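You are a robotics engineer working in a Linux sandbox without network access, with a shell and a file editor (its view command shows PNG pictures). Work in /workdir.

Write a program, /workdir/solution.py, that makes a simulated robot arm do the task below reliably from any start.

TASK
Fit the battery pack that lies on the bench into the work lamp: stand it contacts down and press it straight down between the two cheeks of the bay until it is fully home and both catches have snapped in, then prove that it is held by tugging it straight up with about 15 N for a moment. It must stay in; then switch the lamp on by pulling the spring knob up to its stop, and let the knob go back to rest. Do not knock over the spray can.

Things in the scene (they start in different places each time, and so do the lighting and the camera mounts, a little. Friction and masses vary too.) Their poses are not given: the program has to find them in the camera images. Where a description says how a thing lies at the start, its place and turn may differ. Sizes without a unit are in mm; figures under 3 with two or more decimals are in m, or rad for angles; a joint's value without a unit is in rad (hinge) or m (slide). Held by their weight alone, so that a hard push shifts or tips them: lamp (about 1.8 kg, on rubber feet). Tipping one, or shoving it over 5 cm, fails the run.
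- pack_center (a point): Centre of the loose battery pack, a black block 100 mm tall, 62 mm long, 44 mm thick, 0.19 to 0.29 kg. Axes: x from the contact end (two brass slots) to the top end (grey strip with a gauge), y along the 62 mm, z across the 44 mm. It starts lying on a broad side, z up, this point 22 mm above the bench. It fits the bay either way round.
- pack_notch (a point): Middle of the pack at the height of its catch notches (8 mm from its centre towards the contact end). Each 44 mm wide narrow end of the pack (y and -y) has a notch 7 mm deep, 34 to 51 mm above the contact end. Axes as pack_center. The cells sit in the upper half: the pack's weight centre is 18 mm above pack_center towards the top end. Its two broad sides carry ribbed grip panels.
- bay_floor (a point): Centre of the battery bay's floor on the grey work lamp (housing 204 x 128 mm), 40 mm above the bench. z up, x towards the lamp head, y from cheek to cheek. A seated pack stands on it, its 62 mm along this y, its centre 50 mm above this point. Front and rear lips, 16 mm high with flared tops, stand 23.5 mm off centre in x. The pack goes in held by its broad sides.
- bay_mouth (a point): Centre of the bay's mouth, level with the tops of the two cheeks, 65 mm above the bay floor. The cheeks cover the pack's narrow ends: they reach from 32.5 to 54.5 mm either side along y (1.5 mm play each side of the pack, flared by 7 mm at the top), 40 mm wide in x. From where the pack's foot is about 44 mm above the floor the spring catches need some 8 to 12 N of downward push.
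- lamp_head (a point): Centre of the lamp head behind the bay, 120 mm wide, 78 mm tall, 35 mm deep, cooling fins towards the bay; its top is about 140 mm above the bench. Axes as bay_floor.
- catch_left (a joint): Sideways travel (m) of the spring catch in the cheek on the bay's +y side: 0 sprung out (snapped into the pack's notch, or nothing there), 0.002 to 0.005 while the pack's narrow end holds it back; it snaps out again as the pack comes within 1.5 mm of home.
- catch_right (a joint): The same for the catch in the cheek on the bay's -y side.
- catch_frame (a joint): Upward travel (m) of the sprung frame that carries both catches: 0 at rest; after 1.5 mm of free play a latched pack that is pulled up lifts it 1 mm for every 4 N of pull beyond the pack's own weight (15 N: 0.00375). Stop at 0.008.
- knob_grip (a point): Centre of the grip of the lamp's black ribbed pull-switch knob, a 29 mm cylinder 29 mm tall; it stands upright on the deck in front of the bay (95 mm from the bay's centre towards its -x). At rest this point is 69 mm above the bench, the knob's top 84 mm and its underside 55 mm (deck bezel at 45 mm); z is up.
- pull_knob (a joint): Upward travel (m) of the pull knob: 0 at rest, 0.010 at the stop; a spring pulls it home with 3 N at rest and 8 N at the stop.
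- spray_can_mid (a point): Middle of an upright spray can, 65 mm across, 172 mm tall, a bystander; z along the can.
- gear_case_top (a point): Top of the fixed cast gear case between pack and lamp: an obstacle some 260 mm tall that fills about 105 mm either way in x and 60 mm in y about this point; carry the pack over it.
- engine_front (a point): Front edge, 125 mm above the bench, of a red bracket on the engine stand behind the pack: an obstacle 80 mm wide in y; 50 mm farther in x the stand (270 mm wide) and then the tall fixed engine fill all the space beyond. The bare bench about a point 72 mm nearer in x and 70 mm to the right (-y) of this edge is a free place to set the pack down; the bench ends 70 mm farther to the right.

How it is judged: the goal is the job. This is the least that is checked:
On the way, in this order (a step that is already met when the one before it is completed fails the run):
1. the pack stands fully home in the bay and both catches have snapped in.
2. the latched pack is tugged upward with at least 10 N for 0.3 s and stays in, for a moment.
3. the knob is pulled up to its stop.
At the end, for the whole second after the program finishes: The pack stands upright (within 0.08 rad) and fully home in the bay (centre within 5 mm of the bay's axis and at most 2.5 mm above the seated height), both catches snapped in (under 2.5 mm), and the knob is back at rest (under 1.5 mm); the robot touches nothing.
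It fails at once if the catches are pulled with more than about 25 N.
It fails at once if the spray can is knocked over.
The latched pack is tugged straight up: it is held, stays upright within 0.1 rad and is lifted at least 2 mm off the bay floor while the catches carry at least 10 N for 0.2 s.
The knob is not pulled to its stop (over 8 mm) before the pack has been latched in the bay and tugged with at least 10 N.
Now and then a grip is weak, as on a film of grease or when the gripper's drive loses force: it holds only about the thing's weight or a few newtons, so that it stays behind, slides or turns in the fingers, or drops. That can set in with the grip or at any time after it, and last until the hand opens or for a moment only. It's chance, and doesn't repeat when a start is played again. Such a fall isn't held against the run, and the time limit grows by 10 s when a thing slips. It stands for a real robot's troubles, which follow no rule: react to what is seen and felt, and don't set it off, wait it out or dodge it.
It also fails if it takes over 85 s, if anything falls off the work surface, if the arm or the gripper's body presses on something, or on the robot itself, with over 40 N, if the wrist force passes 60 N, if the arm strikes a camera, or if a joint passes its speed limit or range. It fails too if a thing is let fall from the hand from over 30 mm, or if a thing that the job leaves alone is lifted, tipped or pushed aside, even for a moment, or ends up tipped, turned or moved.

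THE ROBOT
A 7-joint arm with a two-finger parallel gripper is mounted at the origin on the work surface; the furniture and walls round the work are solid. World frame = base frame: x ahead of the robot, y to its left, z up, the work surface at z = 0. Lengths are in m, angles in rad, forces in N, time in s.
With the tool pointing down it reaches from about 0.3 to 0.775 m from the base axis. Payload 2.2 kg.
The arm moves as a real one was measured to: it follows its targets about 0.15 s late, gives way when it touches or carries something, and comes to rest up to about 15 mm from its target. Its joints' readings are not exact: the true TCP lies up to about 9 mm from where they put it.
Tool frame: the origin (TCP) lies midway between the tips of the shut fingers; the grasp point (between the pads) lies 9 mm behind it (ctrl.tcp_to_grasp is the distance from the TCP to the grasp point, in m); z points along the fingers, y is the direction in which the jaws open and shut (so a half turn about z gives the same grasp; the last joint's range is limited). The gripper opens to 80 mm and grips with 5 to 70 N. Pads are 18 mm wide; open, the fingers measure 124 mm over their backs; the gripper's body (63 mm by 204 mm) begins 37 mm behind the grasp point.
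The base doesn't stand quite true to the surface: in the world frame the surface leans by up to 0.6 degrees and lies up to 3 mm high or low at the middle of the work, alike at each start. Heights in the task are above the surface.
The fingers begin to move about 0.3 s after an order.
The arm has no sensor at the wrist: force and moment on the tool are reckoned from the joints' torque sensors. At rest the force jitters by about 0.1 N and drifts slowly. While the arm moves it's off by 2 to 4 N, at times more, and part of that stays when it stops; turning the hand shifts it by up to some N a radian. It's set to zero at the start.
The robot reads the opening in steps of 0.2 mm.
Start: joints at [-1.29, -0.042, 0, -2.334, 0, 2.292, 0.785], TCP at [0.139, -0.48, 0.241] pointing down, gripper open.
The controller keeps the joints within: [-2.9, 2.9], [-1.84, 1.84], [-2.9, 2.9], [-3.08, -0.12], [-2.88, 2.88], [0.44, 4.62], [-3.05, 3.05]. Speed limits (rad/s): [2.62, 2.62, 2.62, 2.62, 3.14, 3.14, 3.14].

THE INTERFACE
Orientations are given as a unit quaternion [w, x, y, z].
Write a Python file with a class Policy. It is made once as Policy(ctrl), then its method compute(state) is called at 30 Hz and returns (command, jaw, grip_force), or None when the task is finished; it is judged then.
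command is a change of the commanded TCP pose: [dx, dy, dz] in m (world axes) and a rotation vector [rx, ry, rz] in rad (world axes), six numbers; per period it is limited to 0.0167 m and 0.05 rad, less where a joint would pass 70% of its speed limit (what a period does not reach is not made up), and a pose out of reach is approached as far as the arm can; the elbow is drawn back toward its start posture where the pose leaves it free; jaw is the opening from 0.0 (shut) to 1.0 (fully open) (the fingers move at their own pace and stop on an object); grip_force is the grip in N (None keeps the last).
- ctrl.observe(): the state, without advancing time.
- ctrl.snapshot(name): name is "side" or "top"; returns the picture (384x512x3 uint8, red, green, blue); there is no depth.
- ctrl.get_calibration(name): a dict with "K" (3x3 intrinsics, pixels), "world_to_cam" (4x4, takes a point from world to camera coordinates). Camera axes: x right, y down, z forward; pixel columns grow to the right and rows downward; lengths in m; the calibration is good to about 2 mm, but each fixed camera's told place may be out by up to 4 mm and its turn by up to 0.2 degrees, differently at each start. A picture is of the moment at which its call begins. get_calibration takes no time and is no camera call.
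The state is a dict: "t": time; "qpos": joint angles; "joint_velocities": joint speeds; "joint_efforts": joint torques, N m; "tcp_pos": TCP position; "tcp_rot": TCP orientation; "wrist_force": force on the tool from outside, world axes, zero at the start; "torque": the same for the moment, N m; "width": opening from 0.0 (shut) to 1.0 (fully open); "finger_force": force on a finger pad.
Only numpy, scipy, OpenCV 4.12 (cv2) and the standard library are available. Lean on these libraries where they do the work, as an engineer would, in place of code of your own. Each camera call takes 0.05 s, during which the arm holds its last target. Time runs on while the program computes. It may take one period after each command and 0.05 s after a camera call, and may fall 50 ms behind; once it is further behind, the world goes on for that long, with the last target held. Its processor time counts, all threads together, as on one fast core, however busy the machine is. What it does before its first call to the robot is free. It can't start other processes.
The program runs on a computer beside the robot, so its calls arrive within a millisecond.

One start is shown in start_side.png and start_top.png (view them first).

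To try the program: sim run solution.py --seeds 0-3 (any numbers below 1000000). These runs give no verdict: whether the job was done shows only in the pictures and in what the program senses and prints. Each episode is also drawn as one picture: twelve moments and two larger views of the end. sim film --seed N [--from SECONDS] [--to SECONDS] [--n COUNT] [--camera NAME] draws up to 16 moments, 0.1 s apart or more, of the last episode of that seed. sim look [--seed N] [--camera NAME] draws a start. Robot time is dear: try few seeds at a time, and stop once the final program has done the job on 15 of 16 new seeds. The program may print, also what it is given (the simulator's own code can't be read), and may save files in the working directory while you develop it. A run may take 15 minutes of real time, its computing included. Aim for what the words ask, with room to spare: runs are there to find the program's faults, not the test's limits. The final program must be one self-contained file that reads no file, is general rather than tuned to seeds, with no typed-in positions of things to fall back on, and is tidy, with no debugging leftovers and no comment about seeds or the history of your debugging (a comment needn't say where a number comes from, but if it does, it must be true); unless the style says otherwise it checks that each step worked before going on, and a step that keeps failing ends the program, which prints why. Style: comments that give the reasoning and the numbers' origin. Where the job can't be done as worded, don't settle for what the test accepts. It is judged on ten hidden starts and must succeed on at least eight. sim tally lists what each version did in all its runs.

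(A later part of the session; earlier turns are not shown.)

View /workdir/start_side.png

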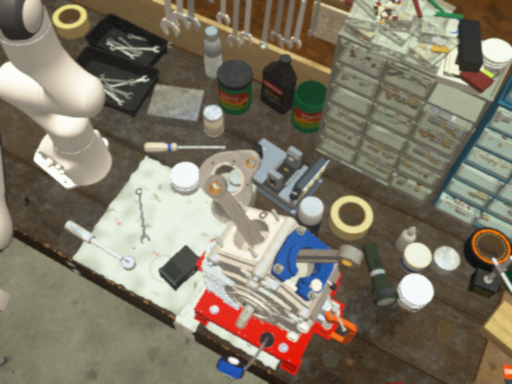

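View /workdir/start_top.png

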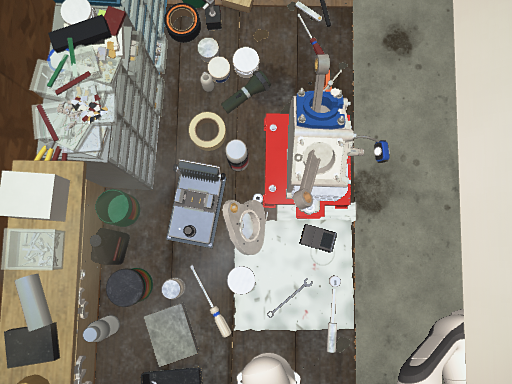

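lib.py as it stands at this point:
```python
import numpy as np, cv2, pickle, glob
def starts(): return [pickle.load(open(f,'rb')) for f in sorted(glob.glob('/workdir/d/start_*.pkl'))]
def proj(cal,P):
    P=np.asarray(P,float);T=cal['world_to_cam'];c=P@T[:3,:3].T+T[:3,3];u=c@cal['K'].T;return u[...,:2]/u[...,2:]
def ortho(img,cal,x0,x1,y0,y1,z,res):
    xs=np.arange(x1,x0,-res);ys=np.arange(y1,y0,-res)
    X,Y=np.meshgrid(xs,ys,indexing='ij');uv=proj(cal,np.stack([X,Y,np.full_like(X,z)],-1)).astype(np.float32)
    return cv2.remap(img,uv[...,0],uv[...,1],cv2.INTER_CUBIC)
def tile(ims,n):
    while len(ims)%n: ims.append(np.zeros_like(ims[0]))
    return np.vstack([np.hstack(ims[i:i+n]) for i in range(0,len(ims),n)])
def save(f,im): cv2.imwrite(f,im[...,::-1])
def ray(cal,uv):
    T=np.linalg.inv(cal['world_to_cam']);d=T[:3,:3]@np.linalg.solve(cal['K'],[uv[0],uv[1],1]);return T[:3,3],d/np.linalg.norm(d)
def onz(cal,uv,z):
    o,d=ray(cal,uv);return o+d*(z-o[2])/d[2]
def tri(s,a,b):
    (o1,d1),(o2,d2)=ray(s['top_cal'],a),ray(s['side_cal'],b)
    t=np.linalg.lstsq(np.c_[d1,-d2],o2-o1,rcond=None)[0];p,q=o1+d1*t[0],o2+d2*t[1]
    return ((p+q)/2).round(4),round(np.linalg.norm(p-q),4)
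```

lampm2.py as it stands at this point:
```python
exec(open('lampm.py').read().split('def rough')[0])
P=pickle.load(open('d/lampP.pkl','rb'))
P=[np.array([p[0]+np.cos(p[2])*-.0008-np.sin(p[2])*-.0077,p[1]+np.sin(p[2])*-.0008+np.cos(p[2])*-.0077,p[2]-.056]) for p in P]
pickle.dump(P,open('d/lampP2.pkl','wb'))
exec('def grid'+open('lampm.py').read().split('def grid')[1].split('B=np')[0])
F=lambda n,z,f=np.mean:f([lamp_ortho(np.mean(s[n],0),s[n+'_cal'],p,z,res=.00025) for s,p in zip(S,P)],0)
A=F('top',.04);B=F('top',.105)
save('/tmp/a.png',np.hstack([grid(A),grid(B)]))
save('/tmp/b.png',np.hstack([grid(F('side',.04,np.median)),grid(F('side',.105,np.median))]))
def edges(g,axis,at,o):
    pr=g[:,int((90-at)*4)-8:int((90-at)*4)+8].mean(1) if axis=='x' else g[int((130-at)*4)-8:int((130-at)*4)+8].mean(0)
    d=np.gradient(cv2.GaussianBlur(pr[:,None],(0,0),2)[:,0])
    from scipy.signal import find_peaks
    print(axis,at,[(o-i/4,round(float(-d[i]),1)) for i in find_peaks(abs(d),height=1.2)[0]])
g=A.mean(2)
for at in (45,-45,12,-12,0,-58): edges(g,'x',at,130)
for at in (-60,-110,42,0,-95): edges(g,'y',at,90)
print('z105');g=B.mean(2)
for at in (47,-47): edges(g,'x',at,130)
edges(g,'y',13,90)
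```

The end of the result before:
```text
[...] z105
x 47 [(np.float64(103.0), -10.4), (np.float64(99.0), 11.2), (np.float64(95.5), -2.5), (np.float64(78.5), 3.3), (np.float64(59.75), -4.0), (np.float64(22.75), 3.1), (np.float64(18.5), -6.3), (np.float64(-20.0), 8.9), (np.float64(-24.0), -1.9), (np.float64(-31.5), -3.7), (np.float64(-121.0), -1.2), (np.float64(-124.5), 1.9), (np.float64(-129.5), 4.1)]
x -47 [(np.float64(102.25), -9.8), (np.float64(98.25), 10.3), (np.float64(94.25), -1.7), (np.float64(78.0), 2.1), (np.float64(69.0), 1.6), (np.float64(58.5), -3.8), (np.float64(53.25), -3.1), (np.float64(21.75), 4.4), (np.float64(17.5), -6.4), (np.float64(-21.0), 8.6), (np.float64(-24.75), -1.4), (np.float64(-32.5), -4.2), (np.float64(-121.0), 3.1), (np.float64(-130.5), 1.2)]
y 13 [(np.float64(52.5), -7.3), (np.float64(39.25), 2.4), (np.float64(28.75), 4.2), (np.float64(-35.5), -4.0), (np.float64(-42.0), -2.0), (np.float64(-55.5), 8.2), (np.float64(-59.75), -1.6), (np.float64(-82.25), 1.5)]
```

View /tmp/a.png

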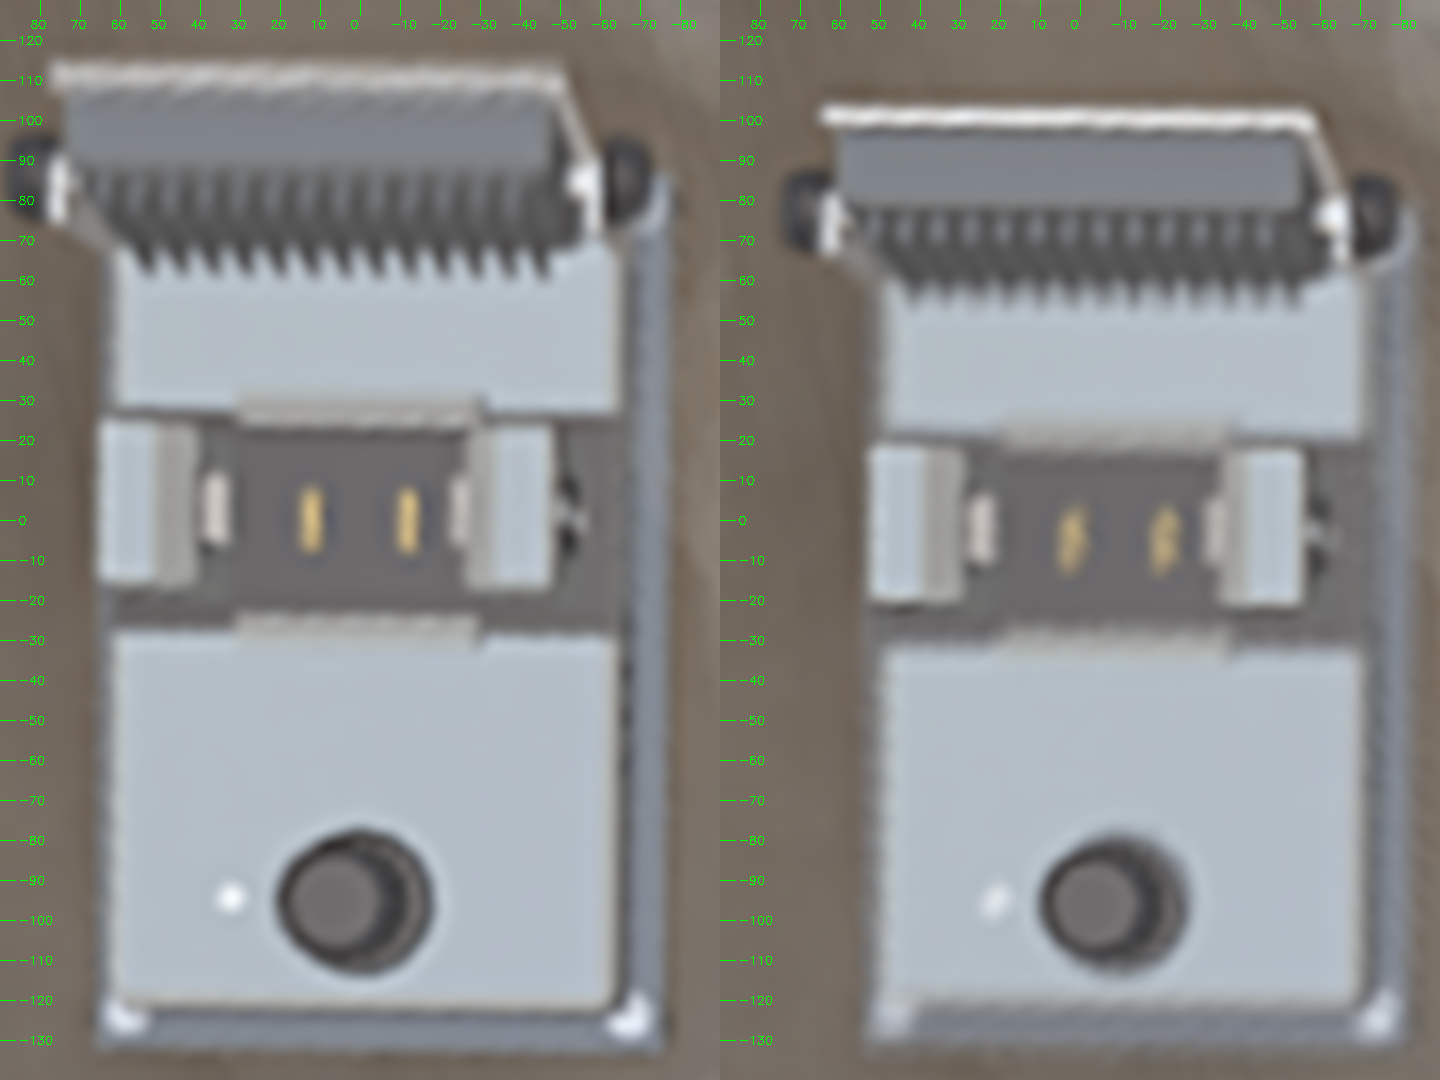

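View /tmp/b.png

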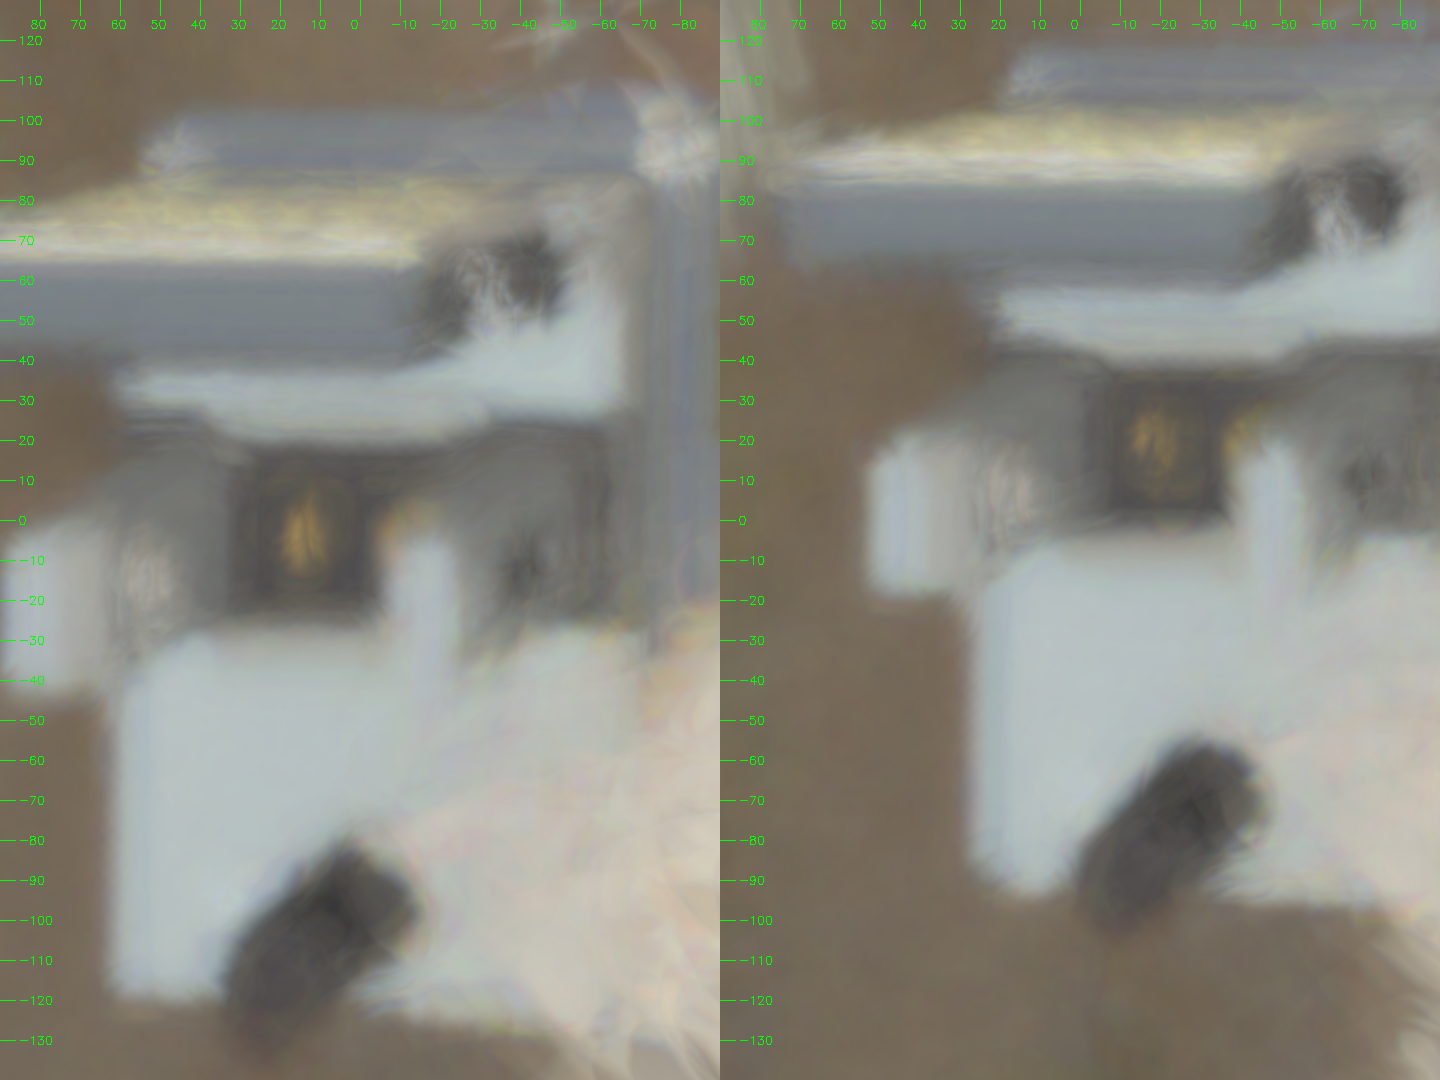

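```bash
cd /workdir; cat > kin.py <<'E'
import numpy as np
from scipy.spatial.transform import Rotation as Ro
DH=[(0,.333,0),(0,0,-np.pi/2),(0,.316,np.pi/2),(.0825,0,np.pi/2),(-.0825,.384,-np.pi/2),(0,0,np.pi/2),(.088,0,np.pi/2)]
Q0=np.array([-1.29,-0.042,0,-2.334,0,2.292,0.785])
def fk(q,L=.2192):
    T=np.eye(4);F=[]
    for (a,d,al),t in zip(DH,q):
        c,s,ca,sa=np.cos(t),np.sin(t),np.cos(al),np.sin(al)
        T=T@np.array([[c,-s,0,a],[s*ca,c*ca,-sa,-d*sa],[s*sa,c*sa,ca,d*ca],[0,0,0,1]]);F.append(T)
    E=np.eye(4);E[:3,:3]=Ro.from_euler('z',-np.pi/4).as_matrix();E[2,3]=L
    return T@E,F
def jac(q):
    T,F=fk(q);return np.array([np.r_[np.cross(f[:3,2],T[:3,3]-f[:3,3]),f[:3,2]] for f in F]).T
def track(q,p,R,n=60):
    T,_=fk(q);p0,R0=T[:3,3],Ro.from_matrix(T[:3,:3]);w=(Ro.from_matrix(R)*R0.inv()).as_rotvec()
    for i in range(n+10):
        s=min(1,(i+1)/n);T,_=fk(q);J=jac(q)
        e=np.r_[p0+s*(p-p0)-T[:3,3],(Ro.from_rotvec(s*w)*R0*Ro.from_matrix(T[:3,:3]).inv()).as_rotvec()]
        Jp=np.linalg.pinv(J);q=q+Jp@e+0.05*(np.eye(7)-Jp@J)@(Q0-q)
    return q
def tool(z,y): return np.c_[np.cross(y,z),y,z]
if __name__=='__main__':
    np.set_printoptions(precision=2,suppress=True)
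    T,_=fk(Q0);print(T[:3,3]*1000,T[:3,:3])
    ez=np.array([0,0,1.])
    for a in np.radians([45,55]):
     for sg in (1,-1):
      for yaw,c in ((-100,(.42,-.15)),(-150,(.39,-.15))):
        u=np.array([np.cos(np.radians(yaw)),np.sin(np.radians(yaw)),0]);v=np.cross(ez,u)*sg
        q=track(Q0,np.r_[c,0]+.028*u+.026*ez,tool(-np.cos(a)*ez-np.sin(a)*u,v));print('grasp',round(np.degrees(a)),sg,yaw,q,fk(q)[1][4][:3,3],fk(q)[1][3][:3,3])
        u=np.array([np.cos(-.43),np.sin(-.43),0]);v=np.cross(ez,u)*sg
        q=track(q,np.array([.395,-.18,.075]),tool(np.cos(a)*u-np.sin(a)*ez,v));print('   place',q,fk(q)[1][4][:3,3])
        for s2 in (1,-1): print('      regrasp',s2,track(q,np.array([.395,-.18,.075]),tool(-ez,s2*u)))
E
python3 kin.py
```

```text
[ 138.57 -480.44  241.39] [[ 0.28 -0.96 -0.  ]
 [-0.96 -0.28  0.  ]
 [-0.    0.   -1.  ]]
grasp 45 1 -100 [-1.43  0.72  0.75 -2.28  0.28  2.38 -1.56] [ 0.33 -0.28  0.22] [ 0.09 -0.24  0.53]
   place [ 0.11  0.63 -0.54 -2.84 -0.17  4.21 -1.99] [ 0.19 -0.12  0.17]
      regrasp 1 [-0.8   0.2   0.33 -2.61 -0.19  2.79 -0.65]
      regrasp -1 [-0.21  0.56 -0.29 -2.   -2.88  3.77 -1.03]
grasp 45 1 -150 [-0.88  0.35  0.25 -2.61  1.8   2.5  -2.13] [ 0.27 -0.19  0.24] [ 0.13 -0.13  0.6 ]
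   place [ 1.51  1.59 -1.12 -2.78  2.71  2.15 -3.49] [ 0.26 -0.03  0.2 ]
      regrasp 1 [-0.49  0.19  0.06 -2.61 -0.03  2.8  -0.76]
      regrasp -1 [-0.46  0.19  0.03 -2.61 -0.02  2.8  -3.91]
grasp 45 -1 -100 [-1.01  0.56  0.37 -2.25  0.65  2.26  1.32] [ 0.35 -0.27  0.23] [ 0.15 -0.18  0.56]
   place [-0.73  0.57  0.3  -2.85  0.1   4.19  0.59] [ 0.21 -0.07  0.17]
      regrasp 1 [-1.29  0.28  0.77 -2.59 -0.52  2.74 -0.41]
      regrasp -1 [-1.2   0.82  1.03 -2.09  2.14  3.98  0.1 ]
grasp 45 -1 -150 [-1.01  0.37  0.38 -2.61  1.78  2.54  1.  ] [ 0.27 -0.19  0.24] [ 0.12 -0.14  0.6 ]
   place [ 0.37  0.25 -0.72 -2.63  3.03  2.68 -2.08] [ 0.32 -0.12  0.29]
      regrasp 1 [-0.84  0.2   0.37 -2.61 -0.21  2.79 -0.63]
      regrasp -1 [-1.2   0.82  1.03 -2.09  2.14  3.98  0.1 ]
grasp 55 1 -100 [-1.46  0.81  0.74 -2.19  0.33  2.23 -1.63] [ 0.33 -0.31  0.21] [ 0.08 -0.26  0.51]
   place [-1.43  0.35  0.84 -2.54 -2.72  2.88  0.08] [ 0.31 -0.2   0.29]
      regrasp 1 [-1.15  0.24  0.64 -2.6  -0.41  2.77 -0.49]
      regrasp -1 [-0.25  0.55 -0.24 -1.99 -2.93  3.76 -0.98]
grasp 55 1 -150 [-0.98  0.41  0.24 -2.61  1.77  2.31 -2.22] [ 0.25 -0.22  0.22] [ 0.13 -0.15  0.59]
   place [ 1.25  1.05 -1.26 -2.69  2.36  2.41 -3.81] [ 0.31 -0.04  0.25]
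      regrasp 1 [-0.67  0.19  0.22 -2.61 -0.12  2.8  -0.69]
      regrasp -1 [-0.97  0.22  0.49 -2.61 -0.29  2.78 -3.71]
grasp 55 -1 -100 [-1.06  0.65  0.36 -2.16  0.67  2.09  1.27] [ 0.35 -0.3   0.22] [ 0.15 -0.21  0.54]
   place [-0.74  0.41  0.34 -2.86  0.17  3.87  0.59] [ 0.22 -0.08  0.21]
      regrasp 1 [-1.26  0.27  0.74 -2.59 -0.49  2.75 -0.43]
      regrasp -1 [-0.14  0.19 -0.26 -2.61  0.15  2.8   2.25]
grasp 55 -1 -150 [-1.11  0.42  0.37 -2.61  1.76  2.36  0.91] [ 0.25 -0.22  0.22] [ 0.12 -0.17  0.59]
   place [ 0.66  0.38 -0.91 -2.55  2.67  2.86 -1.56] [ 0.35 -0.09  0.29]
      regrasp 1 [-0.88  0.21  0.41 -2.61 -0.24  2.79 -0.61]
      regrasp -1 [-0.14  0.19 -0.26 -2.61  0.15  2.8   2.25]
```

```bash
cd /workdir; cat > vis.py <<'E'
import itertools
import cv2
import numpy as np
from scipy.spatial.transform import Rotation
UP = np.array([0.0, 0.0, 1.0])
PACK_HALF = np.array([0.050, 0.031, 0.022])
PACK_CORNERS = np.array(list(itertools.product((-1, 1), repeat=3))) * PACK_HALF
def turn(v): return Rotation.from_rotvec(v).as_matrix()
def rotvec(R): return Rotation.from_matrix(R).as_rotvec()
def yawed(a): return turn(a*UP)

class View:
    def __init__(self, rgb, cal):
        self.rgb = rgb.astype(np.float32); self.grey = self.rgb.mean(2)
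        self.K=cal['K']; T=cal['world_to_cam']; self.R=T[:3,:3]; self.eye=-self.R.T@T[:3,3]
    def project(self, P):
        u=(np.asarray(P)-self.eye)@(self.K@self.R).T
        return u[...,:2]/u[...,2:]
    def sample(self, image, uv):
        uv=np.asarray(uv,np.float32)
        if uv.ndim==2: return self.sample(image,uv[None])[0]
        return cv2.remap(image,uv[...,0],uv[...,1],cv2.INTER_LINEAR,borderMode=cv2.BORDER_REPLICATE)
    def plan(self, image, area, z, cell):
        x0,x1,y0,y1=area
        X,Y=np.meshgrid(np.arange(x0,x1,cell),np.arange(y0,y1,cell),indexing='ij')
        P=np.stack([X,Y,np.full_like(X,z)],-1)
        return self.sample(image,self.project(P)),P

def match_plan(view,image,area,z,cell,shape,radius,yaws):
    plan,P=view.plan(image,area,z,cell)
    n=int(radius/cell); a,b=np.mgrid[-n:n+1,-n:n+1]*cell
    best=(-np.inf,None,None)
    for yaw in yaws:
        c,s=np.cos(yaw),np.sin(yaw)
        t=shape(c*a+s*b,c*b-s*a).astype(np.float32)
        t=np.where(t>0,t/t[t>0].sum(),t/-t[t<0].sum())
        _,score,_,(j,i)=cv2.minMaxLoc(cv2.filter2D(plan,-1,t,borderType=cv2.BORDER_REPLICATE))
        if score>best[0]: best=(score,P[i,j],yaw)
    return best

def edge_offsets(view,image,P,inward,reach):
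    """P pts; inward: image-space unit normals pointing to the brighter side."""
    steps=np.arange(-reach-1,reach+1.01,.25)
    uv=view.project(P)
    prof=view.sample(image,uv[:,None]+steps[:,None]*inward[:,None])
    prof=cv2.GaussianBlur(prof,(9,1),1.6,sigmaY=0.01)
    g=prof[:,6:-2]-prof[:,2:-6]; steps=steps[4:-4]
    k=g[:,1:-1].argmax(1)+1; r=np.arange(len(P))
    a,b,c=g[r,k-1],g[r,k],g[r,k+1]
    peak=(b>=a)&(b>=c)
    sub=np.clip(.5*(a-c)/np.minimum(a-2*b+c,-1e-6),-.5,.5)
    return steps[k]+.25*sub,np.where(peak,b,0)

def fit_edges(sights,p,R,free,reaches=(4,3,2,1.5,1.5),prior=None):
    """sights: (view,image,edges(view,p,R)->(local pts, image normals),min contrast)."""
    free=np.asarray(free,float)
    for reach in reaches:
        A=[];b=[];W=[];
        for view,image,edges,least in sights:
            L,n=edges(view,p,R); P=p+L@R.T
            off,con=edge_offsets(view,image,P,n,reach)
            uv=view.project(P)
            J=np.stack([((view.project(P+1e-4*(d[:3]+np.cross(d[3:],P-p)))-uv)*n).sum(1)/1e-4 for d in free],1)
            A.append(J);b.append(off);W.append(np.clip(con/least-.5,0,1))
        A,b,W=map(np.concatenate,(A,b,W)); x=np.zeros(len(free))
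        for scale in (reach,reach/2,.6,.5):
            w=W/(1+((b-A@x)/scale)**2)**2
            x=np.linalg.solve(A.T@(w[:,None]*A)+np.eye(len(free))*1e1*np.diag(np.where(abs(free[:,:3]).sum(1)>0,400,1)),A.T@(w*b))
        d=x@free; p=p+d[:3]; R=turn(d[3:])@R
    res=b-A@x
    return p,R,np.mean((W>.3)&(abs(res)<.7)),(res,W)
PLANAR=np.eye(6)[[0,1,5]]

def pack_outline(view,p,R):
    uv=view.project(p+PACK_CORNERS@R.T)
    hull=cv2.convexHull(uv.astype(np.float32),returnPoints=False)[:,0]
    L=[];N=[]
    for i,j in zip(hull,np.roll(hull,-1)):
        d=uv[j]-uv[i]; length=np.linalg.norm(d)
        if length<5: continue
        n=np.array([d[1],-d[0]])/length; n*=np.sign(n@(uv[i]-uv.mean(0)))
        for s in np.arange(2,length-2,1.)/length:
            L.append(PACK_CORNERS[i]*(1-s)+PACK_CORNERS[j]*s);N.append(n)
    return np.array(L),np.array(N)

def lamp_edge_model():
    segs=[((-121.5,-55,40),(-121.5,55,40),(1,0)),((-115,63,40),(-35,63,40),(0,-1)),((-115,-63,40),(-35,-63,40),(0,1)),
     ((-28,38,40),(-28,58,40),(-1,0)),((-28,-38,40),(-28,-58,40),(-1,0)),((28,-38,40),(28,-58,40),(1,0)),
     ((-15,54,105),(15,54,105),(0,-1)),((-15,-54,105),(15,-54,105),(0,1)),
     ((-19.5,42,105),(-19.5,51,105),(1,0)),((-19.5,-42,105),(-19.5,-51,105),(1,0)),
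     ((23.5,-22,52),(23.5,22,52),(1,0)),((-23.5,-22,52),(-23.5,22,52),(-1,0))]
    L=[];N=[];I=[]
    for k,(a,b,n) in enumerate(segs):
        m=int(np.linalg.norm(np.subtract(a,b))/2.5)+1
        L+=list(np.linspace(a,b,m)/1000);N+=[(*n,0)]*m;I+=[k]*m
    return np.array(L),np.array(N,float),np.array(I)
LAMP_L,LAMP_N,LAMP_I=lamp_edge_model()
def lamp_edges(view,p,R):
    P=p+LAMP_L@R.T; uv=view.project(P)
    t=view.project(P+1e-3*np.cross(UP,LAMP_N)@R.T)-uv
    n=np.c_[t[:,1],-t[:,0]]/np.linalg.norm(t,axis=1)[:,None]
    return LAMP_L,n*np.sign((n*(view.project(P+1e-3*LAMP_N@R.T)-uv)).sum(1))[:,None]
def lamp_shape(x,y):
    deck=(abs(y)<.062)&(x>-.121)&(x<.06)
    dark=((abs(x)<.024)&(abs(y)<.030))|(np.hypot(x+.095,y)<.018)
    rim=(abs(y)<.085)&(x>-.142)&(x<.06)&~((abs(y)<.072)&(x>-.130))
    return 1.*(deck&(abs(x)>.03)&~dark)-3.*dark-rim
def find_lamp(top):
    img=np.log(np.clip(top.grey,50,190))
    score,c,yaw=match_plan(top,img,(.25,.8,-.05,.5),.04,.004,lamp_shape,.168,np.radians(np.arange(-60,61,4)))
    p,R,q,e=fit_edges([(top,top.grey,lamp_edges,12)],c*[1,1,0],yawed(yaw),PLANAR)
    return p,R,q,score,e
def find_pack(top):
    def shape(x,y):
        d=np.maximum(abs(x)-.05,abs(y)-.031); return 1.*(d<0)-((d>.004)&(d<.016))
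    score,c,yaw=match_plan(top,-top.grey,(.2,.7,-.35,.15),.04,.004,shape,.084,np.radians(np.arange(0,180,6)))
    p,R,q,e=fit_edges([(top,top.grey,pack_outline,25)],np.r_[c[:2],.022],yawed(yaw),PLANAR)
    return p,R,q,score
def top_end(view,p,R):
    def patch(x0,x1,z=.022):
        X,Y=np.meshgrid(np.linspace(x0,x1,6),np.linspace(-.018,.018,10))
        return view.sample(view.grey,view.project(p+np.stack([X,Y,0*X+z],-1)@R.T)).mean()
    return np.array([patch(x,x) for x in np.arange(-.05,.0501,.002)])
E
cat > t1.py <<'E'
from lib import *;from vis import *;import time
np.set_printoptions(precision=1,suppress=True,linewidth=200)
S=starts();ET=[];ES=[];PT=[];PS=[]
for s in S:
    top,side=[View(np.mean(s[n][:2],0),s[n+'_cal']) for n in ('top','side')]
    t=time.time();p,R,q,sc,e=find_lamp(top);ET.append(e)
    p2,R2,q2,e=fit_edges([(side,side.grey,lamp_edges,10)],p,R,np.eye(6)[:2]);ES.append(e)
    c,C,q3,sc3=find_pack(top)
    c2,C2,q4,_=fit_edges([(side,side.grey,pack_outline,20)],c,C,PLANAR)
    PT.append(top_end(top,c,C));PS.append(top_end(side,c2,C2))
    print(p*1e3,'%.1f %.2f %.2f'%(np.degrees(rotvec(R)[2]),q,sc),(p2-p)*1e3,'%.2f |'%q2,c*1e3,'%.1f %.2f %.0f'%(np.degrees(rotvec(C)[2]),q3,sc3),(c2-c)*1e3,'%.1f %.2f t%.2f'%(np.degrees(rotvec(C2@C.T)[2]),q4,time.time()-t))
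for E in (ET,ES):
    E=np.array(E)
    for k in range(LAMP_I.max()+1):
        r,w=E[:,0][:,LAMP_I==k],E[:,1][:,LAMP_I==k];m=np.median(r,1);print(k,'%.2f %.2f w%.2f'%(np.median(m),1.5*np.median(abs(m-np.median(m))),w.mean()))
import matplotlib;matplotlib.use('Agg');import matplotlib.pyplot as pl
f,a=pl.subplots(2,1,figsize=(12,10))
for x,P in zip(a,(PT,PS)): x.plot(np.arange(-50,51,2),np.array(P).T);x.grid()
pl.savefig('/tmp/a.png')
E
python3 t1.py
```

```text
[472.4 279.1   0. ] -18.0 1.00 0.88 [-5.8  2.2  0. ] 0.66 | [ 430.4 -145.3   22. ] 63.7 0.97 145 [-3.   4.4  0. ] 1.2 0.49 t0.17
[520.3 235.9   0. ] -1.2 0.78 0.86 [ 4.  -8.2  0. ] 0.67 | [ 412.8 -130.4   22. ] 59.9 1.00 158 [ 1.9 -3.7  0. ] -1.4 0.48 t0.17
[477.9 236.4   0. ] -8.4 0.91 0.72 [ 2.9 -0.2  0. ] 0.58 | [ 389.2 -178.7   22. ] 33.5 1.00 136 [1.3 2.8 0. ] 3.8 0.61 t0.16
[463.  282.7   0. ] -18.8 1.00 0.84 [ 1.7 -7.6  0. ] 0.74 | [ 396.7 -185.2   22. ] 49.6 0.96 146 [ 1.5 -6.   0. ] -1.4 0.71 t0.16
[542.7 228.6   0. ] -14.4 0.94 0.63 [-2.   0.9  0. ] 0.69 | [ 388.  -177.9   22. ] 28.1 0.99 140 [-0.8  0.7  0. ] 5.0 0.56 t0.16
[505.4 215.    0. ] -18.4 0.93 0.83 [-0.1  1.9  0. ] 0.59 | [ 400.  -151.3   22. ] 44.2 0.99 162 [1.2 2.6 0. ] 3.6 0.60 t0.16
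[520.9 219.7   0. ] -16.5 0.97 0.70 [-0.2  2.9  0. ] 0.60 | [ 416.3 -147.2   22. ] 65.8 1.00 141 [0.1 4.7 0. ] 2.0 0.55 t0.17
[505.1 236.3   0. ] -12.6 0.97 0.68 [5.5 4.8 0. ] 0.64 | [ 395.3 -156.7   22. ] 73.2 1.00 129 [3.4 5.8 0. ] 3.4 0.57 t0.16
[492.9 257.6   0. ] -17.0 0.94 0.66 [2.  0.2 0. ] 0.74 | [ 403.4 -148.8   22. ] 41.5 0.99 144 [0.8 1.8 0. ] 3.2 0.72 t0.16
[470.1 277.3   0. ] -15.7 0.98 0.69 [-7.3 -0.8  0. ] 0.68 | [ 412.9 -144.5   22. ] 41.6 1.00 149 [-6.7  1.3  0. ] 3.5 0.65 t0.16
[484.4 255.1   0. ] -7.3 0.92 0.75 [-2.9  3.8  0. ] 0.69 | [ 410.6 -147.8   22. ] 50.5 1.00 130 [-1.8  3.2  0. ] 3.0 0.64 t0.16
[498.2 253.3   0. ] -1.3 0.97 0.81 [-1.8 -2.8  0. ] 0.70 | [ 377.  -186.4   22. ] 75.9 0.97 126 [ 0.2 -2.7  0. ] 5.6 0.50 t0.17
[509.9 255.2   0. ] -19.8 0.96 0.91 [7.1 1.5 0. ] 0.68 | [ 416.4 -161.    22. ] 31.5 0.99 152 [8.2 3.6 0. ] -1.1 0.62 t0.15
[512.7 233.8   0. ] -0.9 0.99 0.73 [-11.4  -1.8   0. ] 0.65 | [ 445.  -174.7   22. ] 54.4 0.93 110 [-11.   -1.7   0. ] 2.0 0.61 t0.15
[505.7 242.4   0. ] -2.7 0.92 0.85 [ 1.7 -8.5  0. ] 0.67 | [ 391.5 -163.3   22. ] 74.3 1.00 150 [ 0.1 -5.6  0. ] -4.6 0.58 t0.15
[456.9 266.4   0. ] -17.6 0.99 0.82 [8.4 0.1 0. ] 0.68 | [ 405.8 -178.2   22. ] 66.2 1.00 150 [5.8 3.5 0. ] -2.5 0.57 t0.15
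[541.4 252.2   0. ] -19.3 0.99 0.54 [ 0.3 -1.2  0. ] 0.75 | [ 395.6 -184.7   22. ] 46.8 1.00 102 [-0.6  0.5  0. ] 3.7 0.63 t0.15
[473.3 229.2   0. ] -10.7 1.00 0.76 [ 1.6 -7.9  0. ] 0.55 | [ 390.8 -151.7   22. ] 73.1 1.00 131 [-0.6 -5.9  0. ] -3.6 0.64 t0.15
[485.  246.1   0. ] -18.7 0.96 0.85 [-3.9  0.2  0. ] 0.59 | [ 419.6 -150.5   22. ] 63.6 0.97 150 [-3.3 -0.9  0. ] 3.8 0.56 t0.15
[534.3 265.7   0. ] -18.8 0.97 0.74 [ 0.8 -6.5  0. ] 0.70 | [ 401.7 -183.    22. ] 59.1 0.97 132 [-1.9 -4.5  0. ] -1.2 0.65 t0.16
0 0.17 0.05 w0.99
1 -0.00 0.15 w1.00
2 0.03 0.08 w1.00
3 0.09 0.08 w1.00
4 0.05 0.05 w1.00
5 0.08 0.15 w0.97
6 -0.01 0.11 w1.00
7 -0.09 0.10 w0.97
8 -0.23 0.10 w1.00
9 -0.21 0.10 w1.00
10 -0.21 0.06 w0.99
11 0.37 0.23 w0.94
0 0.07 0.08 w0.56
1 0.05 0.08 w0.94
2 -0.20 0.70 w0.34
3 0.63 0.63 w0.68
4 0.09 0.65 w0.67
5 -0.72 0.20 w1.00
6 -0.12 0.07 w1.00
7 0.12 0.13 w0.92
8 -0.15 0.14 w1.00
9 0.79 0.31 w0.05
10 0.03 0.09 w1.00
11 -0.50 0.13 w0.75
Traceback (most recent call last):
  File "/workdir/t1.py", line 16, in <module>
    import matplotlib;matplotlib.use('Agg');import matplotlib.pyplot as pl
    ^^^^^^^^^^^^^^^^^
ModuleNotFoundError: No module named 'matplotlib'
```

```bash
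cd /workdir; cat >> lib.py <<'E'
def overlay(view,uv,r=30,f=7,c=None,gam=.7):
    u,v=(uv.mean(0) if c is None else c).round().astype(int)
    im=cv2.getRectSubPix((255*(view.rgb/255)**gam).astype(np.uint8),(2*r+1,2*r+1),(float(u),float(v)))
    im=cv2.resize(im,None,fx=f,fy=f,interpolation=cv2.INTER_CUBIC)
    for a in uv: cv2.circle(im,tuple(((a-[u-r,v-r]+.5)*f).round().astype(int).tolist()),1,(0,255,0),-1)
    return im
def plot(series,t=None,w=1500,h=260,name=''):
    Y=np.array(series,float);Y=Y.reshape(len(Y),-1);t=np.arange(len(Y)) if t is None else np.array(t)
    im=np.full((h,w,3),255,np.uint8);lo,hi=np.nanmin(Y),np.nanmax(Y)+1e-9
    X=lambda a:(60+(a-t[0])/(t[-1]-t[0])*(w-70));Z=lambda a:(h-20-(a-lo)/(hi-lo)*(h-30))
    def ticks(a,b,n):
        s=10**np.floor(np.log10((b-a)/n));s*=[k for k in (1,2,5,10) if k*s>=(b-a)/n][0];return np.arange(np.ceil(a/s)*s,b,s)
    for y in ticks(lo,hi,8): cv2.line(im,(60,int(Z(y))),(w,int(Z(y))),(220,)*3);cv2.putText(im,'%.4g'%round(y,6),(2,int(Z(y))+4),0,.4,(0,0,0))
    for x in ticks(t[0],t[-1],30): cv2.line(im,(int(X(x)),0),(int(X(x)),h-20),(220,)*3);cv2.putText(im,'%.4g'%x,(int(X(x))-8,h-5),0,.4,(0,0,0))
    C=[(220,0,0),(0,160,0),(0,0,255),(200,140,0),(170,0,170),(0,170,170),(0,0,0)]
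    for k in range(Y.shape[1]): cv2.polylines(im,[np.c_[X(t),Z(Y[:,k])].round().astype(np.int32)],False,C[k%7],1,cv2.LINE_AA)
    cv2.putText(im,name,(70,15),0,.5,(0,0,0));return im
E
cat > t2.py <<'E'
from lib import *;from vis import *
S=starts();O=[];PT=[];PS=[]
for i,s in enumerate(S):
    top,side=[View(np.mean(s[n][:2],0),s[n+'_cal']) for n in ('top','side')]
    c,C,q3,sc3=find_pack(top)
    c2,C2,q4,_=fit_edges([(side,side.grey,pack_outline,20)],c,C,np.eye(6)[:2])
    PT.append(top_end(top,c,C));PS.append(top_end(side,c2,C2))
    if i in (0,2,4,11):
      for v,cc in ((top,c),(side,c2)): O.append(overlay(v,v.project(cc+pack_outline(v,cc,C)[0]@C.T),26,8))
save('/tmp/a.png',tile(O,4));x=np.arange(-50,51,2)
save('/tmp/b.png',np.vstack([plot(np.clip(P,0,130).T,x,h=450) for P in (PT,PS)]))
E
python3 t2.py
```

View /tmp/a.png

View /tmp/b.png

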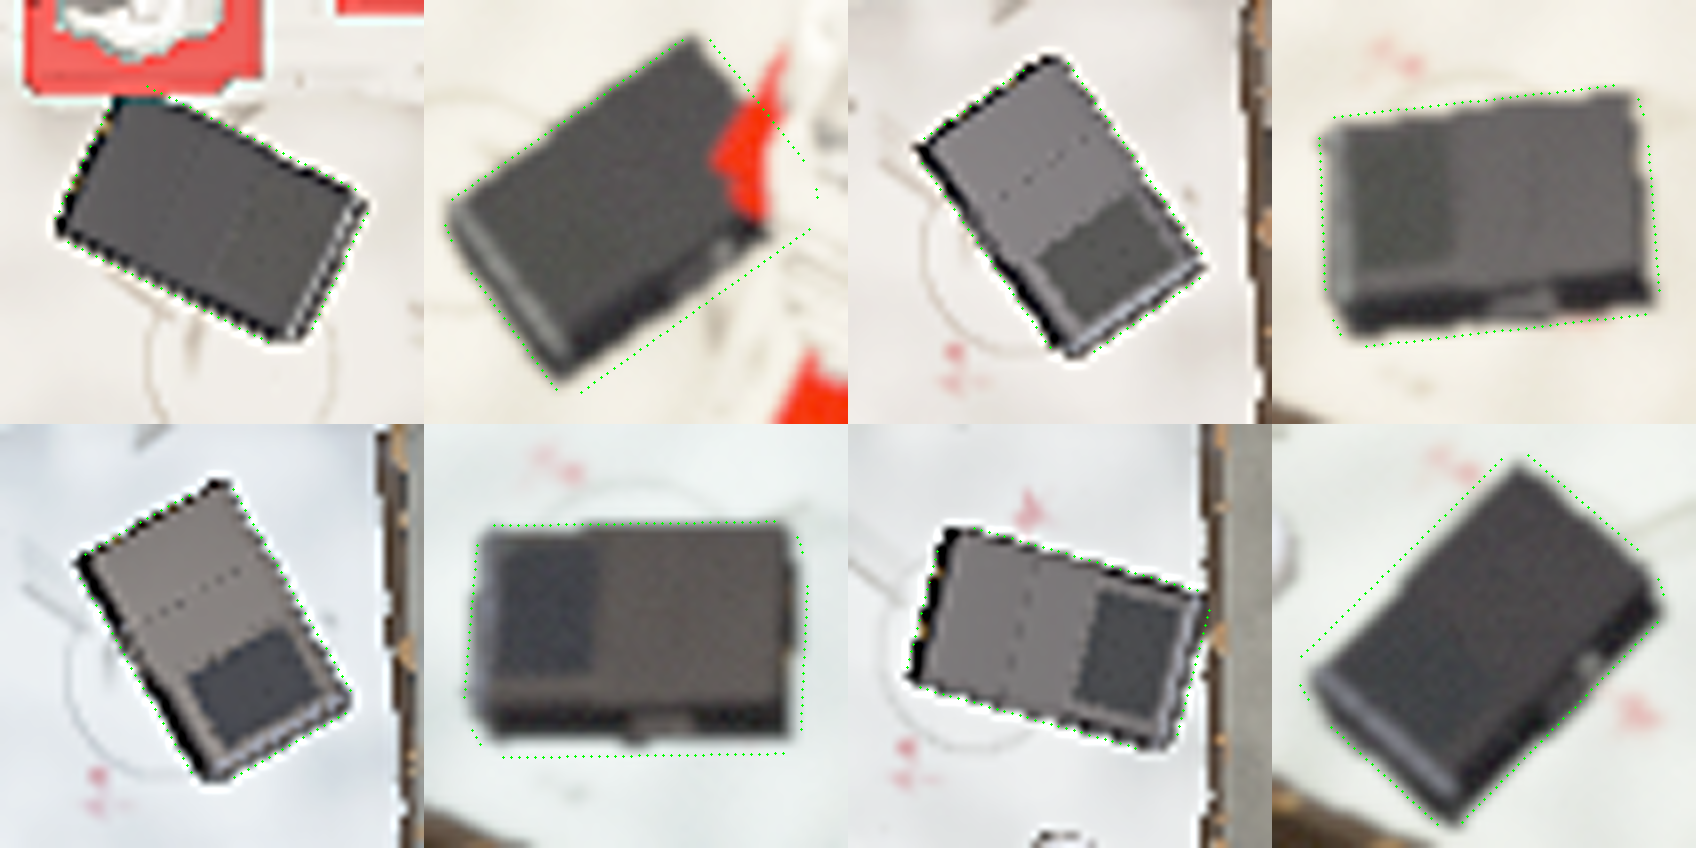

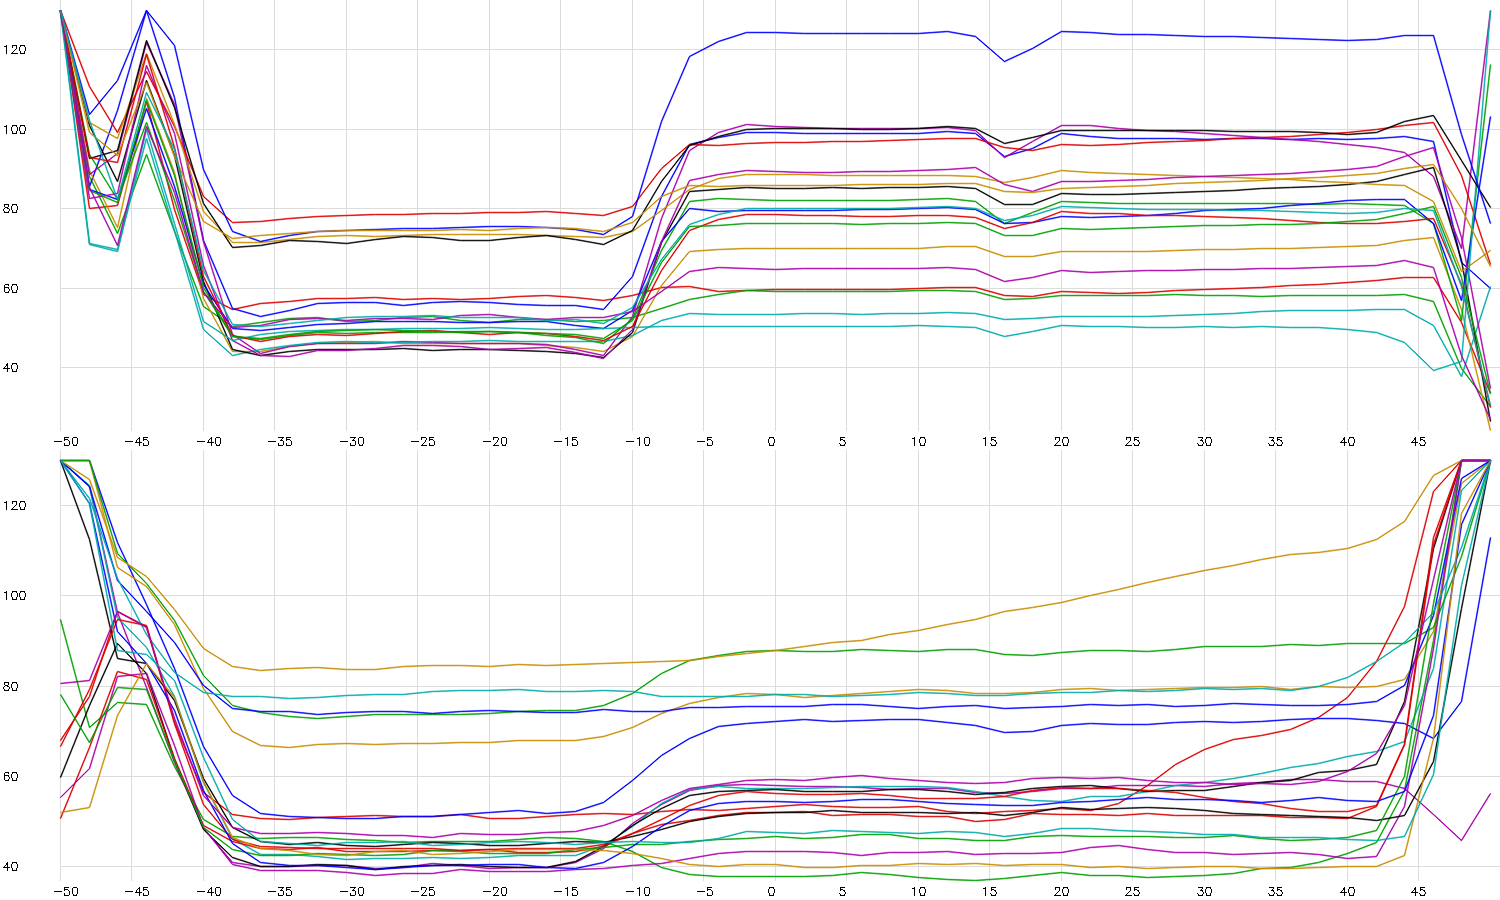

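```bash
cd /workdir; cat > ex_tail.py <<'E'
import pickle,time,collections
DT=1/30
def tool(z,y): return np.c_[np.cross(y,z),y,z]
def hd(a): return np.array([np.cos(a),np.sin(a),0])
class Policy:
    def __init__(s,c):
        s.c=c;s.log=[];s.pics=[];s.st=c.observe();s.jaw=1.;s.grip=50
        s.p,s.R=s.pose();s.hist=collections.deque([(s.p,s.R)]*5,5);s.gen=s.run();s.bias=np.zeros(6);s.name=f'd/ex_{time.time():.0f}.pkl';s.tag=''
    def pose(s):
        q=s.st['tcp_rot'];return np.array(s.st['tcp_pos']),Rotation.from_quat([*q[1:],q[0]]).as_matrix()
    def compute(s,st):
        s.st=st
        try: cmd=next(s.gen)
        except StopIteration:
            pickle.dump((s.log,s.pics),open(s.name,'wb'));return None
        s.log.append(dict(st,ref=s.p,refR=s.R,bias=s.bias.copy(),tag=s.tag));return cmd,s.jaw,s.grip
    def step(s,p,R,ki=2.):
        mp,mR=s.pose();op,oR=s.hist[0]
        d=ki*DT*np.r_[op-mp,rotvec(oR@mR.T)];s.bias+=d
        cmd=np.r_[p-s.p,rotvec(R@s.R.T)]+d;s.p,s.R=p,R;s.hist.append((p,R));yield cmd
    def move(s,p,R,T,ki=2.,stop=None):
        p0,R0=s.p,s.R;w=rotvec(R@R0.T);n=int(T/DT)
        for i in range(1,n+1):
            a=(1-np.cos(np.pi*i/n))/2;yield from s.step(p0+a*(p-p0),turn(a*w)@R0,ki)
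            if stop and stop(): return
    def wait(s,T,ki=2.): yield from s.move(s.p,s.R,T,ki)
    def look(s,tag):
        o={n:s.c.snapshot(n) for n in ('top','side')};o.update({n+'_cal':s.c.get_calibration(n) for n in ('top','side')},st=s.st,tag=tag);s.pics.append(o)
        return [View(o[n],o[n+'_cal']) for n in ('top','side')]
    def run(s):
        top,side=s.look('start');lp,lR,*_=find_lamp(top);c,C,*_=find_pack(top)
        pr=top_end(top,c,C)
        if pr[3]-pr[8]>pr[-4]-pr[-9]: C=C@yawed(np.pi)
        u=C[:,0];print(lp,c,u)
        d=-(u+UP)/2**.5;v=-np.cross(UP,u);R=tool(d,v);g=c+.030*u+.005*UP+.009*d
        yield from s.move(g-.10*d+.03*UP,R,3.);yield from s.wait(1.);s.look('pre')
        yield from s.move(g-.05*d,R,1.);yield from s.wait(1.);s.look('pre2')
        f0=s.st['wrist_force'].copy()
        yield from s.move(g,R,1.5,stop=lambda:np.linalg.norm(s.st['wrist_force']-f0)>10);yield from s.wait(.7);s.look('at')
        s.jaw=0;yield from s.wait(1.2,0);s.look('grip');print('w',s.st['width']*80)
        spot=np.array([.39,-.18,0]);u2=hd(np.radians(65));d=(u2-UP)/2**.5
        yield from s.move(s.p+.03*UP,R,.6)
        yield from s.move(spot+.14*UP,tool(d,np.cross(UP,u2)),1.3);yield from s.wait(.5);s.look('lift')
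        R1=s.R;sg=-np.sign(s.st['qpos'][6]);print('q',s.st['qpos'])
        for i in range(1,106): yield from s.step(s.p,R1@yawed(sg*np.pi*(1-np.cos(np.pi*i/105))/2))
        yield from s.wait(.7);s.look('turned')
        yield from s.move(spot+.10*UP,s.R,.8);yield from s.wait(.6);f0=s.st['wrist_force'].copy()
        for i in range(90):
            yield from s.step(s.p-.0006*UP,s.R,0)
            if s.st['wrist_force'][2]-f0[2]>7: break
        yield from s.wait(.5,0);s.look('down');print('down',s.pose()[0])
        s.jaw=1;yield from s.wait(1.,0)
        yield from s.move(s.p-.06*d+.02*UP,s.R,1.);yield from s.wait(.3);s.look('back')
        ctr=spot-.009/2**.5*u2+.005*u2
        R=tool(-UP,u2*np.sign((turn(rotvec(s.R@s.R.T))@s.R)[:,0]@u2)*1)
        # choose the flip that keeps joint 7 central
        Rv=turn(np.cross(d,-UP)/np.linalg.norm(np.cross(d,-UP))*np.pi/4)@s.R;R=Rv@yawed(-np.sign(s.st['qpos'][6])*np.pi/2)
        yield from s.move(ctr+.14*UP,R,2.5);yield from s.wait(.7);s.look('above')
        f0=s.st['wrist_force'].copy()
        yield from s.move(ctr+.071*UP,R,1.5,stop=lambda:np.linalg.norm(s.st['wrist_force']-f0)>10);yield from s.wait(.5)
        s.jaw=0;yield from s.wait(1.2,0);s.look('grip2');print('w',s.st['width']*80,s.st['qpos'])
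        yield from s.move(s.p+.04*UP,R,.8);yield from s.wait(.5);s.look('lift2')
        RL=tool(-UP,lR[:,0]*np.sign(lR[:,0]@R[:,1]))
        yield from s.move(np.array([.33,-.17,.38]),R,1.8);s.look('high')
        yield from s.move(np.array([.33,.05,.38]),R,1.5);s.look('high2')
        yield from s.move(lp+.38*UP,RL,2);yield from s.wait(.5);s.look('overbay')
        yield from s.move(lp+.25*UP,RL,1.3);yield from s.wait(1);s.look('bay25')
        yield from s.move(lp+.20*UP,RL,1.);yield from s.wait(1);s.look('bay20');print(s.st['qpos'])
        f0=s.st['wrist_force'].copy()
        for i in range(240):
            yield from s.step(s.p-.0006*UP,s.R,0)
            if s.st['wrist_force'][2]-f0[2]>24: break
        yield from s.wait(.7,0);s.look('in');print('in',s.pose()[0])
        for i in range(120):
            yield from s.step(s.p+.0005*UP,s.R,0)
            if s.st['wrist_force'][2]-f0[2]<-12: break
        yield from s.wait(1,0);s.look('tug')
        for i in range(120):
            yield from s.step(s.p-.0007*UP,s.R,0)
            if s.st['wrist_force'][2]-f0[2]>0: break
        s.jaw=.8;yield from s.wait(1,0)
        yield from s.move(lp+.19*UP,RL,1.);s.look('out')
        RK=RL@yawed(-np.sign(s.st['qpos'][6])*np.pi/2);k=lp-.095*lR[:,0]
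        yield from s.move(k+.17*UP,RK,2.);yield from s.wait(.5);s.look('knob')
        yield from s.move(k+.10*UP,RK,1.);yield from s.wait(.5);s.look('knob2')
E
cat vis.py ex_tail.py > ex.py; time sim run ex.py --seeds 0; ls pics d/ex*
```

```text
seed 0: ran (59.99 s, 0.19 s of it while the program computed)
  peaks (forces smoothed over 0.04 s; joint_speed as a share of its limit): {'wrist_N': 24.29, 'joint_speed': 0.7}
  printed:
    [0.47238841 0.27908128 0.        ] [ 0.43040189 -0.14530556  0.022     ] [-0.44393203 -0.89606046  0.        ]
    w 61.362484472049694
    q [-0.96792462  0.12627483  0.26702018 -2.48247722  0.88524043  2.13048041
      1.4196114 ]
    down [ 0.38967243 -0.18038016  0.06863399]
    w 43.5160248447205 [-0.50341468  0.20089414  0.06005599 -2.61894724 -0.05838941  2.81867542
      0.824208  ]
    [-1.40563147 -0.49503977  1.88182159 -2.16341828  0.61297557  2.22985433
      2.78068184]
    in [0.47285291 0.28432581 0.12534286]
seed 0 drawn, picture: /workdir/pics/film_21_0.png
1 run
d/ex_1799218113.pkl

pics:
film_21_0.png
look_1.png

real	2m6.761s
user	0m0.047s
sys	0m0.010s
```

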